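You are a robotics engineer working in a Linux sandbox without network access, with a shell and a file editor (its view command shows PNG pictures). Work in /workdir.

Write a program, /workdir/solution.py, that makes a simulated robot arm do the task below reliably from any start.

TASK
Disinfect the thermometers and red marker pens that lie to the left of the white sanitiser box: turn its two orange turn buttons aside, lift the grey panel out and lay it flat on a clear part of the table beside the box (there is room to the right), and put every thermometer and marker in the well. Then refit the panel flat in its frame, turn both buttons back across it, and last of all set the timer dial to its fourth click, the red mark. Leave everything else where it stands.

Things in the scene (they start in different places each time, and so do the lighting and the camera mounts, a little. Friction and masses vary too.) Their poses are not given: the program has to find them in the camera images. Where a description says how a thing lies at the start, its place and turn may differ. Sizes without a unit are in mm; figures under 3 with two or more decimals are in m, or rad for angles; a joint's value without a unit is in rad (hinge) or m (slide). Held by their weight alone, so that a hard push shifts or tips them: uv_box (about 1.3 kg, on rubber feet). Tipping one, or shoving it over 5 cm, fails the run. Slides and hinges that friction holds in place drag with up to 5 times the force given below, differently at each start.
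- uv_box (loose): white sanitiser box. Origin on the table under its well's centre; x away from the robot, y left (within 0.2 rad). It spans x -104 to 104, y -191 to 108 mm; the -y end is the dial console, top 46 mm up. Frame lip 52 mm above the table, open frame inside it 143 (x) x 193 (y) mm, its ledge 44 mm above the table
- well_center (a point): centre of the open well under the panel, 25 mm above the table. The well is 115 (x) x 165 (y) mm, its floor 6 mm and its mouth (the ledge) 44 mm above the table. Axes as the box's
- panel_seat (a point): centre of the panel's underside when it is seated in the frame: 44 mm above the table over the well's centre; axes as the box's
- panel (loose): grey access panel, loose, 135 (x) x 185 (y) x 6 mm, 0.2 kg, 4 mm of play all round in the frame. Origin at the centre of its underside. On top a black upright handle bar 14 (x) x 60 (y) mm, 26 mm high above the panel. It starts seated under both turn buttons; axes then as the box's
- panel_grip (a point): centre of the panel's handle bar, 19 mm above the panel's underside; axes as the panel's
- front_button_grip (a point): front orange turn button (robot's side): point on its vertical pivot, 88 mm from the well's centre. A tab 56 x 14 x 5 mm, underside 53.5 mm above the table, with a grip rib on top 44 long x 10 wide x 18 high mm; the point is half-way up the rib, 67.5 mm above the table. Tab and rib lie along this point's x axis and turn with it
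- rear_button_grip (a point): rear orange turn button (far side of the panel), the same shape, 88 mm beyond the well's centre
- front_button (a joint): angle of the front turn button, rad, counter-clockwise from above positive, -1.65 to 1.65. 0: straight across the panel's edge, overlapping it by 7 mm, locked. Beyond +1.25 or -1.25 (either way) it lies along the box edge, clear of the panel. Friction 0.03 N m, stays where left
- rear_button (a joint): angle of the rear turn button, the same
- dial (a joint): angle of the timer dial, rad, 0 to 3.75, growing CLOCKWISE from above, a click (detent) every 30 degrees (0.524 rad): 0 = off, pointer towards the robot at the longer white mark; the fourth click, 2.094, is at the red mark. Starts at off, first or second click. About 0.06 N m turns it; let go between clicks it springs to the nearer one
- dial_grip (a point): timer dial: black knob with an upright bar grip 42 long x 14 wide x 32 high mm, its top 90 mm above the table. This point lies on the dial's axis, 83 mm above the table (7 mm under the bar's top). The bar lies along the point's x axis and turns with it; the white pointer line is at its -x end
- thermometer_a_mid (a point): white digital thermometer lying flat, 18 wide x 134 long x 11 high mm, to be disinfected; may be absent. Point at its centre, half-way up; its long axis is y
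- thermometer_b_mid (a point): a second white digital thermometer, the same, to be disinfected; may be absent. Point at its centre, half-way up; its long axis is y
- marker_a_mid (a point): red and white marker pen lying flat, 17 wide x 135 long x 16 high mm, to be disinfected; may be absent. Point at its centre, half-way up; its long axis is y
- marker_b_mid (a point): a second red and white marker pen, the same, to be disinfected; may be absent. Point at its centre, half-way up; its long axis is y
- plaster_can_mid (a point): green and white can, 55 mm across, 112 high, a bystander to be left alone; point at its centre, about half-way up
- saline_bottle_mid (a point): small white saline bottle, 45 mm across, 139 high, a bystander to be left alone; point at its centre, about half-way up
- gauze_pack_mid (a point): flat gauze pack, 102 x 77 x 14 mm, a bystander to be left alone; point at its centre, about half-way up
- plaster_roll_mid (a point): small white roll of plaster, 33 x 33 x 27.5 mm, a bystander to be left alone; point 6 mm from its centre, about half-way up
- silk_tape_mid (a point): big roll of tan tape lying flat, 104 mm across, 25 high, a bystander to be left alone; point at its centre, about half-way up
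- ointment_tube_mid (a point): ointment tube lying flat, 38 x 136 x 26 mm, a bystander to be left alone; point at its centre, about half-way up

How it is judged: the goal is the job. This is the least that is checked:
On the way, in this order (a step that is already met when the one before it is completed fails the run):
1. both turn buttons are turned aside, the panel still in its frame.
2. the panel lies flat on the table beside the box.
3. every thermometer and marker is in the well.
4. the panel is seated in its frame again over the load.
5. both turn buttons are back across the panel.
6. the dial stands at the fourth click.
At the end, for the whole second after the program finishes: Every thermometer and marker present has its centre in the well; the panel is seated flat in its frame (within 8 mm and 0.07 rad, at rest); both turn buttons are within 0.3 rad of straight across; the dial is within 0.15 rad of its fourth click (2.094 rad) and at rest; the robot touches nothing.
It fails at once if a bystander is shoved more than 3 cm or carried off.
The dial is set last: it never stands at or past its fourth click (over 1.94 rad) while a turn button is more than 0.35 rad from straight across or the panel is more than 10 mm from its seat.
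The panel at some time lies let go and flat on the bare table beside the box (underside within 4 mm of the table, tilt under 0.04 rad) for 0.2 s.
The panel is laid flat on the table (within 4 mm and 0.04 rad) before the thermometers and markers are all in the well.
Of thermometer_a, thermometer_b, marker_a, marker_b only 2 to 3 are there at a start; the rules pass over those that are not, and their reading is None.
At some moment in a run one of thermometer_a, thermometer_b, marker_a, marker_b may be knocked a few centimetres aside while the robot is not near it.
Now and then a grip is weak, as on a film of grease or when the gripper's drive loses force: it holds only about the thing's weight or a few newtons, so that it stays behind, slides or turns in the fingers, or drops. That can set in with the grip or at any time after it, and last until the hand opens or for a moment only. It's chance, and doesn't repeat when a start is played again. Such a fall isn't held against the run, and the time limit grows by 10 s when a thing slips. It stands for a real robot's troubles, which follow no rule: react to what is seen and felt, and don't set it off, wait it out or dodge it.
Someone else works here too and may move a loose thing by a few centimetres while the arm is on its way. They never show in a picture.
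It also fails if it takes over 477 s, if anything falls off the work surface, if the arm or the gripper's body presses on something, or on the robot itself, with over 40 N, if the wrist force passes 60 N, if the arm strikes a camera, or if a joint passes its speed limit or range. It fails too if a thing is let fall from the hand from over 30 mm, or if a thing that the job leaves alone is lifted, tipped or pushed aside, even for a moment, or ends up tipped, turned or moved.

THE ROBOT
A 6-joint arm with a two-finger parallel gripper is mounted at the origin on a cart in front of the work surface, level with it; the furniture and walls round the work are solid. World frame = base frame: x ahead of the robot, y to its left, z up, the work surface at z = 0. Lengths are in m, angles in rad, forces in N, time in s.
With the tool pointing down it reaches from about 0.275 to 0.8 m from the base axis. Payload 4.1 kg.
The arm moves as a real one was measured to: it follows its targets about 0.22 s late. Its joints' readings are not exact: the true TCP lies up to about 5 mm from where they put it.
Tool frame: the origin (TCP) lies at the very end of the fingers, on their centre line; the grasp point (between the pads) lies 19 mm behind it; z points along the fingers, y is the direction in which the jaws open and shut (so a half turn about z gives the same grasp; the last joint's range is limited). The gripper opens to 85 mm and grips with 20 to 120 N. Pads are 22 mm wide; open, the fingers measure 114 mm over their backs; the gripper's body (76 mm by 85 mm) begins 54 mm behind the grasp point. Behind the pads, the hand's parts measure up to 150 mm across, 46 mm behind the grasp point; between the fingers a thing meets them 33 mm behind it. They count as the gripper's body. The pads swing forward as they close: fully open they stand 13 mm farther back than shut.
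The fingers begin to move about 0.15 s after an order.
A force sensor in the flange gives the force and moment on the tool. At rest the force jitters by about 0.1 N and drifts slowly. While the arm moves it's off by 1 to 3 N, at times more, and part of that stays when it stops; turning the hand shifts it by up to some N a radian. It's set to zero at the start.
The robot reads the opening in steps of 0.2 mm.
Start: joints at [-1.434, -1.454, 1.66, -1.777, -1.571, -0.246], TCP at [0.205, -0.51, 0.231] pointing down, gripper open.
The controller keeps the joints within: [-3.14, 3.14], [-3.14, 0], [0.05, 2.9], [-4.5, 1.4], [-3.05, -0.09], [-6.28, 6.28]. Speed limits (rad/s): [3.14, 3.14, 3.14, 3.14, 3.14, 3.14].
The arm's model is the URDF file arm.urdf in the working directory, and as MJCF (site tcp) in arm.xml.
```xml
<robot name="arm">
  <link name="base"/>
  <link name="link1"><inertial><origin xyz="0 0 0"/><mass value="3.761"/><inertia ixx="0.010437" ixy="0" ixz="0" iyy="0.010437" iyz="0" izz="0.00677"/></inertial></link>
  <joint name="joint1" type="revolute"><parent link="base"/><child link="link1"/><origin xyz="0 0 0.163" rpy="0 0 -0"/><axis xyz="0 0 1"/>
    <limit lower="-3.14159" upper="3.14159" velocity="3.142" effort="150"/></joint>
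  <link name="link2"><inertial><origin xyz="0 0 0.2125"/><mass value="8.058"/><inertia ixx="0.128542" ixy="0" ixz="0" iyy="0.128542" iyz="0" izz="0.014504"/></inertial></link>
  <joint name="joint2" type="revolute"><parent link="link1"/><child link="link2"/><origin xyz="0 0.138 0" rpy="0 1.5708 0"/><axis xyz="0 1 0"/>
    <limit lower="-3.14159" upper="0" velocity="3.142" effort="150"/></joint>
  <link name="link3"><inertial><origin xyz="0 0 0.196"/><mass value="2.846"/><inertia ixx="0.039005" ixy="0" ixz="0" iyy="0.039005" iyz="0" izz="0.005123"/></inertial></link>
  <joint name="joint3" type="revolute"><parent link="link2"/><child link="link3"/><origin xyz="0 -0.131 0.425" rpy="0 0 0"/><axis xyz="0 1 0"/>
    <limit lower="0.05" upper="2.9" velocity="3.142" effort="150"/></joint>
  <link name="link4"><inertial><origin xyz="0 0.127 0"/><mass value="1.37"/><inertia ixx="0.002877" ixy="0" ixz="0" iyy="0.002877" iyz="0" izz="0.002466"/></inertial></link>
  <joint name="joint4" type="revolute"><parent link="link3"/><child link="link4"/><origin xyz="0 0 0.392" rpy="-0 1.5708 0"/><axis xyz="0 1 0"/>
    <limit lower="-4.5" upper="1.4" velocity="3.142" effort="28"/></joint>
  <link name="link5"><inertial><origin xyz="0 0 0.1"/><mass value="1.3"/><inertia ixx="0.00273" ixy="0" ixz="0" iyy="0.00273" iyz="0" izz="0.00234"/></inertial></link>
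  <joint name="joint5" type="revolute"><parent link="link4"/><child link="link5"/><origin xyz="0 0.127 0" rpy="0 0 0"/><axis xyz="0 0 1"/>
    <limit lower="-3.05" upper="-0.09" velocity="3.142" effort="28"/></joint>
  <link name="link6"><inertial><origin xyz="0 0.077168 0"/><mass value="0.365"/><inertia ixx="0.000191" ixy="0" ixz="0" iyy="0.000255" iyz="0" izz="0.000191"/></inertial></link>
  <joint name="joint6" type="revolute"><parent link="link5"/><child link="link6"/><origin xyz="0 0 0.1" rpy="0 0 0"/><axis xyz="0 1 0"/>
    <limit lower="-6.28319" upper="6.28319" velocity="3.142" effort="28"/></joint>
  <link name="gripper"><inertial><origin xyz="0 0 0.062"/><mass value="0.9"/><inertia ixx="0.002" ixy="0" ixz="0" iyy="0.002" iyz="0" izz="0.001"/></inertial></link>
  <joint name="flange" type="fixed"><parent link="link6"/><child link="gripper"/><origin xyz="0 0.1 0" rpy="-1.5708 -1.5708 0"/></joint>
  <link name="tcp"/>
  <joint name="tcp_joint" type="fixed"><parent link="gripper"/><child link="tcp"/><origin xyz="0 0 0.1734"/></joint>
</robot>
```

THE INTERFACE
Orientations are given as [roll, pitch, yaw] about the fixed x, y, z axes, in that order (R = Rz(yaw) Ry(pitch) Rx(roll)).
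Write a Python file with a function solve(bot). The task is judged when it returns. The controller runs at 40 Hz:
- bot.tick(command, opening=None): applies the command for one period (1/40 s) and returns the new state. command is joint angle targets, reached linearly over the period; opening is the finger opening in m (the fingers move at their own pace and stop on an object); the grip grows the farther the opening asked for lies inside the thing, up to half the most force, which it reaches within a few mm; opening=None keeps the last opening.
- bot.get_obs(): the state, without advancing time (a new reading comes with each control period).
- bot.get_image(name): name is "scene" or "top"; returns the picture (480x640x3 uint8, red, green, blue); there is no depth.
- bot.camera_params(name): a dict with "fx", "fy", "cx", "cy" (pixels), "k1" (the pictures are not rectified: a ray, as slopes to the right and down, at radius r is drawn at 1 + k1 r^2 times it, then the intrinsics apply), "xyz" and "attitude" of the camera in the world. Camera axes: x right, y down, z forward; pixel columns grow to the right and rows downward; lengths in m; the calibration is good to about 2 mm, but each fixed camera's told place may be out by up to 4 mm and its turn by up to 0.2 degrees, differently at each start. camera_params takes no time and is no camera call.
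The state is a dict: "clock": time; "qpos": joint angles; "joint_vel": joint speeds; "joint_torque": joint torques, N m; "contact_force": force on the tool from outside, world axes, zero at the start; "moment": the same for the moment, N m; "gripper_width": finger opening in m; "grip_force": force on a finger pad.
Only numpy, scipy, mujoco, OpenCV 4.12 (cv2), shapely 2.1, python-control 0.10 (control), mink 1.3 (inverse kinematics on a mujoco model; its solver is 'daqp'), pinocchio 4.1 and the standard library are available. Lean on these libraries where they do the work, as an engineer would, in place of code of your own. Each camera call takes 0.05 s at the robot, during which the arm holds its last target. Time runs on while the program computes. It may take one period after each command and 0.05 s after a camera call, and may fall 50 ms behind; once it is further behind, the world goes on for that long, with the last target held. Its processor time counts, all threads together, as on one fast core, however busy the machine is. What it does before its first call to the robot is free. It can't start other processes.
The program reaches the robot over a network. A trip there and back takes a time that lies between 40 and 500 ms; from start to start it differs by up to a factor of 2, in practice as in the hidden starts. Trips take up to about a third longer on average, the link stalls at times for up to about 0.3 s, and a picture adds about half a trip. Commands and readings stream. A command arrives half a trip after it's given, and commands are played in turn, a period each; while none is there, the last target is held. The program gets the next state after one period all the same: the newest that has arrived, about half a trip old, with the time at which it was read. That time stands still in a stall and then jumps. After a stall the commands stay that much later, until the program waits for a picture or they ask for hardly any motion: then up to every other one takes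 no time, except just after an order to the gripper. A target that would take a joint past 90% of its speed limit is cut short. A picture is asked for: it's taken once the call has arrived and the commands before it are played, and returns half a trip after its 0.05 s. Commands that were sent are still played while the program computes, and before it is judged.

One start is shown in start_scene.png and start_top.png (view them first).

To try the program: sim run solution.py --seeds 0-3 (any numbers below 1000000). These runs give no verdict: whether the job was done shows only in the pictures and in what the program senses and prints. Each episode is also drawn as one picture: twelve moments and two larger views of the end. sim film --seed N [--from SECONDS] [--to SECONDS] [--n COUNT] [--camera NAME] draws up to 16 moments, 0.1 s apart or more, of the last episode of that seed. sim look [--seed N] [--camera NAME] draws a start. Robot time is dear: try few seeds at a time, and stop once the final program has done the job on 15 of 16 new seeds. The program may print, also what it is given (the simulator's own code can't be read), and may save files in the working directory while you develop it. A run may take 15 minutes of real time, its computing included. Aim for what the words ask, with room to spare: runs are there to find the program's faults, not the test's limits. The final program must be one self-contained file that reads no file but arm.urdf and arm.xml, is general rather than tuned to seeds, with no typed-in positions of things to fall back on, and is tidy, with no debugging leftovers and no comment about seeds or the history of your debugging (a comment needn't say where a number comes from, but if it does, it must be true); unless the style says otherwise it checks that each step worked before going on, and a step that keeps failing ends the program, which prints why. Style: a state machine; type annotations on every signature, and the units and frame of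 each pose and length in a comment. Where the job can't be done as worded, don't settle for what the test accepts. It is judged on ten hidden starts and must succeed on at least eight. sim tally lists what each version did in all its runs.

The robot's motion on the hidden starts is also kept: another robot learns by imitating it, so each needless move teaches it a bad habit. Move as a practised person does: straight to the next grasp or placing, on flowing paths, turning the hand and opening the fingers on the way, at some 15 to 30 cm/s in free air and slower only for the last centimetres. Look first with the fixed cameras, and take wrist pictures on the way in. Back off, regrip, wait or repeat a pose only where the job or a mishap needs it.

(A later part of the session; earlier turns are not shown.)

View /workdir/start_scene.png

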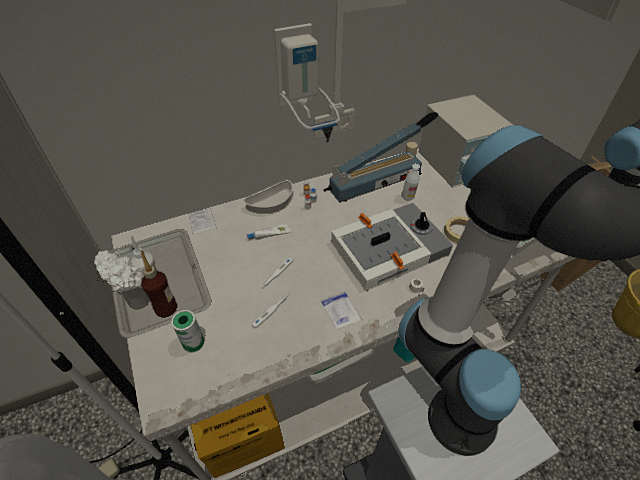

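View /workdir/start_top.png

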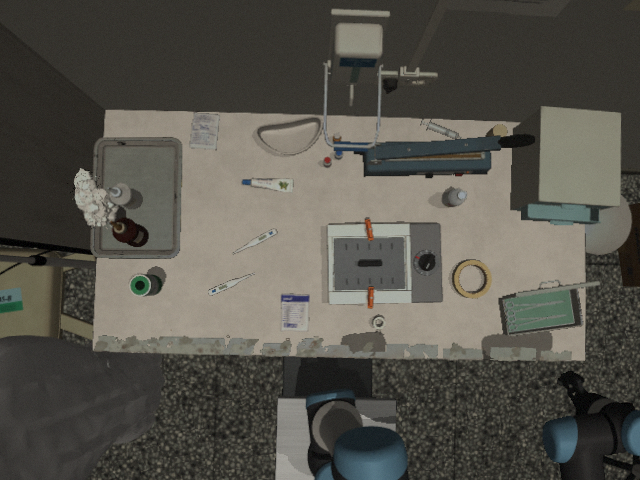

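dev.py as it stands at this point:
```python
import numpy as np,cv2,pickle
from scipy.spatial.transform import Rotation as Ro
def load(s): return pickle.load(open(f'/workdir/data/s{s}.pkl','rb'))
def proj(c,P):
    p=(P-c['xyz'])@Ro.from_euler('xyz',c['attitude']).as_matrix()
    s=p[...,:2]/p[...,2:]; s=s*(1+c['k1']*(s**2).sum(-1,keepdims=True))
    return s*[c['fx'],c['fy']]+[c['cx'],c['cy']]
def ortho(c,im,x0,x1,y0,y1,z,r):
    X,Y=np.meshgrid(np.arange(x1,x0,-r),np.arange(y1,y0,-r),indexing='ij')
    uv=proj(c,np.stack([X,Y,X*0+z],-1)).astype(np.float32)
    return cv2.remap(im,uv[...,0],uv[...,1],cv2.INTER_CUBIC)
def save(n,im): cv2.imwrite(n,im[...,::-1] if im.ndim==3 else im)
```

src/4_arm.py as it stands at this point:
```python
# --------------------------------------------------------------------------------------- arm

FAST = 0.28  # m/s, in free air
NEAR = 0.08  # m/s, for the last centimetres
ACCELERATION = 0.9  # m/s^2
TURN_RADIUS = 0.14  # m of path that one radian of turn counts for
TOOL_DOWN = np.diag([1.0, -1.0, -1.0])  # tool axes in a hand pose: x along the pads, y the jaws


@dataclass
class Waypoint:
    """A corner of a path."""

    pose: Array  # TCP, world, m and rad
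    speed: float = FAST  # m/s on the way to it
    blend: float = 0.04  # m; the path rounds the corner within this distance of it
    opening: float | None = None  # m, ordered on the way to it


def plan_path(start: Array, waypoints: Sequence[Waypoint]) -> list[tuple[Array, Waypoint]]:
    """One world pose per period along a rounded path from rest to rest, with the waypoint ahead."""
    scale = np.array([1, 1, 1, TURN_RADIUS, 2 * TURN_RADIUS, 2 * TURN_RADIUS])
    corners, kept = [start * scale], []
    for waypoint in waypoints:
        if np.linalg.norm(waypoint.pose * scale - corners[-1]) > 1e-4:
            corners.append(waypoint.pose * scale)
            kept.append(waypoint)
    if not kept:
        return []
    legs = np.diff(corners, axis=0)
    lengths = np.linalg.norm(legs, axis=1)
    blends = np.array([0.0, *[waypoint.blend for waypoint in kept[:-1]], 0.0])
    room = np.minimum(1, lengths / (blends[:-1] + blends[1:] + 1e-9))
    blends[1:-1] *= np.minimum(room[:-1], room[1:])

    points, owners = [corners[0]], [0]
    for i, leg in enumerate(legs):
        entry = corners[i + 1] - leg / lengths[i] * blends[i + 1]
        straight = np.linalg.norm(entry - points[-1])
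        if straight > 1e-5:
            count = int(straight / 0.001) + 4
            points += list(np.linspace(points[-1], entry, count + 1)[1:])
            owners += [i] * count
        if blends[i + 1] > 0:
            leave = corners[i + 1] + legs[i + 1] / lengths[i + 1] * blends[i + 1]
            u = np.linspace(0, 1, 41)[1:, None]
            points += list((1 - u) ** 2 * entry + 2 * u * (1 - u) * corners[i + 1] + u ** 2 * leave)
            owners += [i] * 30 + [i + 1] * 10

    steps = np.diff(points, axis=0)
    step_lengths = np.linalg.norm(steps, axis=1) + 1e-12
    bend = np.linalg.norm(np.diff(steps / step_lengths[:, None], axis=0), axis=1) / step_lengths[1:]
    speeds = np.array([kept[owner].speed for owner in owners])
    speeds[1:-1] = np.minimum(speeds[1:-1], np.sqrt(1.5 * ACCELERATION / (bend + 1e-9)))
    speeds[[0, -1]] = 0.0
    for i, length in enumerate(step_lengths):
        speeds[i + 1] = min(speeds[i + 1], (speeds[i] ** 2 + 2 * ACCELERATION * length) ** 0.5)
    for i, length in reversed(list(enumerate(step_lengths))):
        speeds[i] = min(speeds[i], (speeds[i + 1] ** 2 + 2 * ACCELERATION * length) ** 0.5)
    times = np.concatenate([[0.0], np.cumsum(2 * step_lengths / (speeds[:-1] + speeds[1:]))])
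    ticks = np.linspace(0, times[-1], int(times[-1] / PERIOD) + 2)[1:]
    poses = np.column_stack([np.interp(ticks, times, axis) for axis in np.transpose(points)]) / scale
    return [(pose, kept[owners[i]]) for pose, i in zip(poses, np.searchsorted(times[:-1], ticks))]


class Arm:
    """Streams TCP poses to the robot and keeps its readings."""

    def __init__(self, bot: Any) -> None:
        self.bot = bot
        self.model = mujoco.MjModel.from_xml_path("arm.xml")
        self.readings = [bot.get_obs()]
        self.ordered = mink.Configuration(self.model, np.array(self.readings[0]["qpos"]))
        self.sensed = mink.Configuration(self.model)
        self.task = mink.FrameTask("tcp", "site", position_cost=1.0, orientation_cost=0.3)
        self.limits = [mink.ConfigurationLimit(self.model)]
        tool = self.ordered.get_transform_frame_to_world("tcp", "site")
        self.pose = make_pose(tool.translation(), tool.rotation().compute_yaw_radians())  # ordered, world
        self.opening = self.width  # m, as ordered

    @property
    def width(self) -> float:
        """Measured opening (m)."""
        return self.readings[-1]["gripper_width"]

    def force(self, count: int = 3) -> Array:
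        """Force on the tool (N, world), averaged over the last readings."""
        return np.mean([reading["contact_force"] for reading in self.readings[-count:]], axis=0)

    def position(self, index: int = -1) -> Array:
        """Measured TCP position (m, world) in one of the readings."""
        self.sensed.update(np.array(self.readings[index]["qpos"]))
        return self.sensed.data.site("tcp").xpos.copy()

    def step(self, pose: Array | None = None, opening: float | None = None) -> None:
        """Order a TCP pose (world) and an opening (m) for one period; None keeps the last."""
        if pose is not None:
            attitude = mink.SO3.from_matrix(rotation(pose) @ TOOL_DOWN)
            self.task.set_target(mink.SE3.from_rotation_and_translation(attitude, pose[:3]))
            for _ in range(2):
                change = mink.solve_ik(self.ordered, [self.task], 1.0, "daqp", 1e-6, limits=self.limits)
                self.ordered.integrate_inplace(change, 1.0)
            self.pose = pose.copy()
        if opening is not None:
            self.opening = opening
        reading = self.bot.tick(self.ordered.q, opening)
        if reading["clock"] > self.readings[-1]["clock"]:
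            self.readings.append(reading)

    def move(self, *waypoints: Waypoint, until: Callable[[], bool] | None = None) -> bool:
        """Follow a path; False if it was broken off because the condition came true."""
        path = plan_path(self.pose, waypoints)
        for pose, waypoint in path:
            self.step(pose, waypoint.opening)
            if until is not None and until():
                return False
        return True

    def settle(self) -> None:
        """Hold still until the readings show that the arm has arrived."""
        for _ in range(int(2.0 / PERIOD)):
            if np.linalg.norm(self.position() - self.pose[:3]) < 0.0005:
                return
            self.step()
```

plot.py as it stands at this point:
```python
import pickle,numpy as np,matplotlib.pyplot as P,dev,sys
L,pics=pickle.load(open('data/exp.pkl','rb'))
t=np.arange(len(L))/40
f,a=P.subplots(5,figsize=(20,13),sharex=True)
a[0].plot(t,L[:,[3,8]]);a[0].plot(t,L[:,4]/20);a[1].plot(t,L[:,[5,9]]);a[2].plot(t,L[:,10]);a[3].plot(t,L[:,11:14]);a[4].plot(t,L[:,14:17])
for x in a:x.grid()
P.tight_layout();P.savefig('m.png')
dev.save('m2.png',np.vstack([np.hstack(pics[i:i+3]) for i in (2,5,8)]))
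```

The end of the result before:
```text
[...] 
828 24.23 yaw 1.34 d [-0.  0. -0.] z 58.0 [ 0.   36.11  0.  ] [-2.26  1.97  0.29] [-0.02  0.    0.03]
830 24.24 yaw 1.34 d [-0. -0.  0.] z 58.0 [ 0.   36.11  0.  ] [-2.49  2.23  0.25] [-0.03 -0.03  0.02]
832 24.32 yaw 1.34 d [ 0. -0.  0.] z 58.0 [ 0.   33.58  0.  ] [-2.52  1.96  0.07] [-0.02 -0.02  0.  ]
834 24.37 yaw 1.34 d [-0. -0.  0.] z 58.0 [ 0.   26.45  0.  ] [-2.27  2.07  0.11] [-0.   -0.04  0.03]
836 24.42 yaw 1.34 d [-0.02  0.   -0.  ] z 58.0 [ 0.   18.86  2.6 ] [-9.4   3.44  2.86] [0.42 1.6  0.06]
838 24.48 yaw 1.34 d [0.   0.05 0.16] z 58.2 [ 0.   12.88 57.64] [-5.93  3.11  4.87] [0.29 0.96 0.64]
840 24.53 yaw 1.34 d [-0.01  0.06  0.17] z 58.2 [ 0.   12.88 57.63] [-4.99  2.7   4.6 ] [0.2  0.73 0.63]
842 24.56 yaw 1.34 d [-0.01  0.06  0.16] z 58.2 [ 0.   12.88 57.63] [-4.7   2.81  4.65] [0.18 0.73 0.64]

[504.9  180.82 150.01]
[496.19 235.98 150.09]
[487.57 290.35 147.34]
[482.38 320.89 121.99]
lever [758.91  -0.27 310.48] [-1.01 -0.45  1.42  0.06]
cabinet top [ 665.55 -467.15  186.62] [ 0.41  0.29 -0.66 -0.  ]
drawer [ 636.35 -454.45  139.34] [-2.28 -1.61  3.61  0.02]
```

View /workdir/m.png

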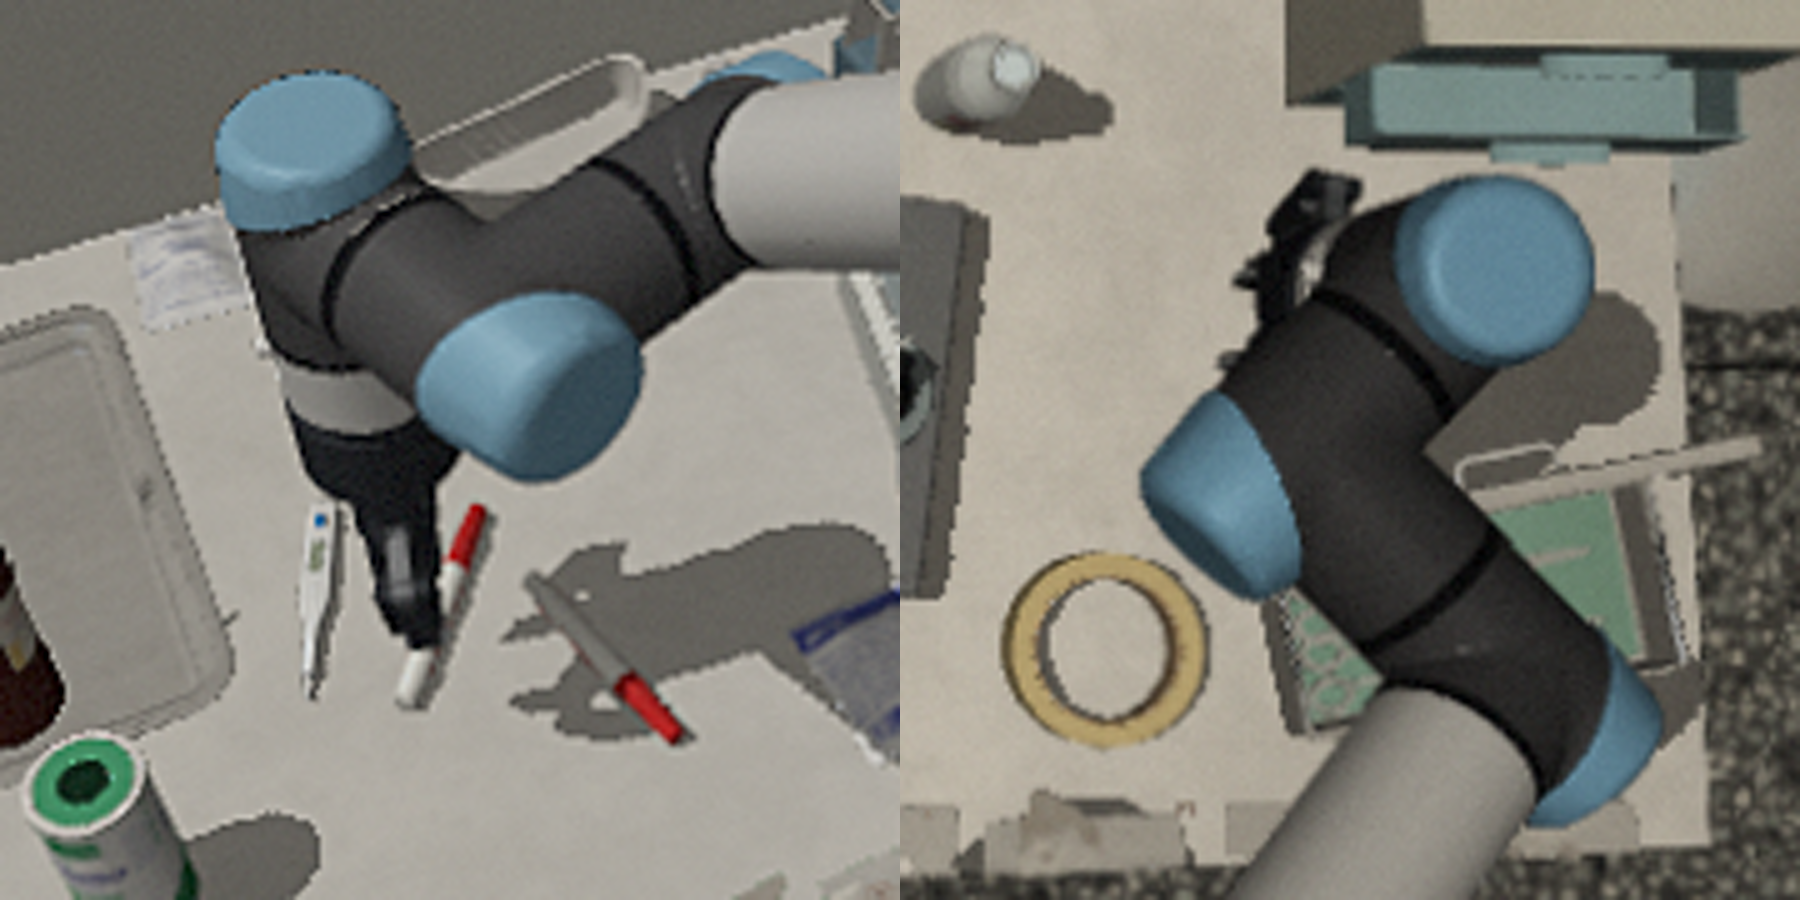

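```bash
cd /workdir; (for s in $(seq 100 159); do p=$(sim look --seed $s --camera top | cut -d' ' -f2); mv $p data/top$s.png; done) >/dev/null 2>&1 &
cd /workdir; cat >> src/4_arm.py <<'E'
E
python3 - <<'E'
p='src/4_arm.py';s=open(p).read()
s=s.replace('''    def step(self''','''    def link_points(self, link: str, points: Array) -> Array:
        """World positions (m) of points (m) in a link's frame, at the ordered joint angles."""
        body = self.ordered.data.body(link)
        return points @ body.xmat.reshape(3, 3).T + body.xpos

    def outline(self) -> list[Array]:
        """Convex solids (m, world) that enclose the robot."""
        half = self.opening / 2
        fingers = np.vstack([slab((0.015, half + 0.014), [0.176]), slab((0.023, half + 0.036), [0.122]),
                             slab((0.023, 0.075), (0.065, 0.09))])
        return [self.link_points(link, points) for link, points in [*LINK_SOLIDS, ("gripper", fingers)]]

    def step(self''')
s=s.replace('''

@dataclass
class Waypoint''','''ALONG_Y = [0, 2, 1]  # column order that lays a cylinder along y
LINK_SOLIDS = [  # m, each in its link's frame
    ("link1", cylinder(0.07, (-0.16, 0.07))),
    ("link2", cylinder(0.066, (-0.08, 0.07))[:, ALONG_Y]),
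    ("link2", cylinder(0.052, (0.0, 0.425))),
    ("link2", cylinder(0.064, (-0.175, 0.068))[:, ALONG_Y] + [0, 0, 0.425]),
    ("link3", cylinder(0.044, (0.0, 0.392))),
    ("link4", cylinder(0.044, (-0.058, 0.13))[:, ALONG_Y]),
    ("link5", cylinder(0.044, (-0.06, 0.10))),
    ("link6", cylinder(0.044, (-0.058, 0.20))[:, ALONG_Y]),
]


@dataclass
class Waypoint''')
open(p,'w').write(s)
E
cat src/1_base.py src/2_cam.py src/4_arm.py > lib.py
cat > t2.py <<'E'
import dev,pickle
from lib import *
np.set_printoptions(precision=2,suppress=True,linewidth=200)
L,pics=pickle.load(open('data/exp.pkl','rb')); C=dev.load(2)['cam']
class B:
    def get_obs(s): return dict(qpos=np.array([-1.434096,-1.4535,1.66,-1.7773,-1.5708,-.2461]),gripper_width=.036,clock=0)
    def tick(s,*a): return s.get_obs()
arm=Arm(B()); out=[];R=[]
for k,n,p in [(2,'scene',L[150,1:5]),(3,'top',L[150,1:5]),(5,'scene',L[810,1:5]),(6,'top',L[810,1:5]),(7,'scene',[.48,.33,.07,1.34]),(8,'top',[.48,.33,.07,1.34]),(9,'scene',[.54,-.4,.1,1.34]),(10,'top',[.54,-.4,.1,1.34])]:
    arm.move(Waypoint(make_pose(p[:3],p[3]))); v=View(Camera(C[n]),pics[k],arm.outline())
    im=pics[k].copy(); cv2.drawContours(im,cv2.findContours((~v.seen).astype('u1'),1,1)[0],-1,(255,0,0)); out.append(im[100:400,130:630])
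    if n=='top' or k==7:
        r,g,b=v.image.transpose(2,0,1); v.image=np.clip(((b-r)/(b+r+.05)-.05)/.15,0,1)[...,None].repeat(3,2); v.seen[:]=True
        def model(q):
            lo=cylinder(q[3],[0.]); lo[:,2]=-.054+q[4]+q[5]*lo[:,1]/.039
            pts=np.vstack([cylinder(q[2],[-.054]),lo])[:,ALONG_Y]+[0,0,.1]
            return [(arm.link_points('link5',pts)+[q[0],q[1],0],'b')]
        m=v.mask(arm.link_points('link6',cylinder(.055,(-.06,-.01))[:,ALONG_Y]))
        for a,bb in((.012,0),(.02,.008),(.025,.012)):
            q,e=fit_model(lambda q:model([q[0],q[1],.033,q[2],a,bb]),np.array([0,0,.039]),np.ones(3)*.0004,[(v,m)],30);print(k,n,a,q*1e3,round(e,3))
        u=v.camera.project(arm.link_points('link6',np.array([0,-.05,0]))).astype(int); sl=np.s_[u[1]-40:u[1]+40,u[0]-40:u[0]+40]
        R.append(cv2.resize(np.vstack([pics[k][sl],(v.image[sl]*255).astype('u1')]),None,fx=5,fy=5,interpolation=0))
dev.save('m.png',np.vstack([np.hstack(out[0::2]),np.hstack(out[1::2]),np.hstack(R)]))
E
python3 t2.py
```

View /workdir/m.png

```text
3 top 0.012 [ 3.48  3.13 39.22] 0.909
3 top 0.02 [ 3.75  2.19 39.73] 0.91
3 top 0.025 [ 3.87  1.62 39.99] 0.909
6 top 0.012 [ 2.64  2.65 39.26] 0.906
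6 top 0.02 [ 3.64  1.71 40.04] 0.914
6 top 0.025 [ 4.19  1.12 40.44] 0.914
7 scene 0.012 [-4.61  5.03 40.67] 0.88
7 scene 0.02 [-4.04  5.04 41.2 ] 0.906
7 scene 0.025 [-3.56  5.54 41.01] 0.922
8 top 0.012 [ 2.43  0.83 39.36] 0.909
8 top 0.02 [ 3.23  2.2  40.17] 0.908
8 top 0.025 [ 3.33  3.06 40.23] 0.909
10 top 0.012 [ 3.16  2.23 39.58] 0.879
10 top 0.02 [ 3.71  0.77 40.54] 0.884
10 top 0.025 [ 3.68  0.53 40.3 ] 0.889
```

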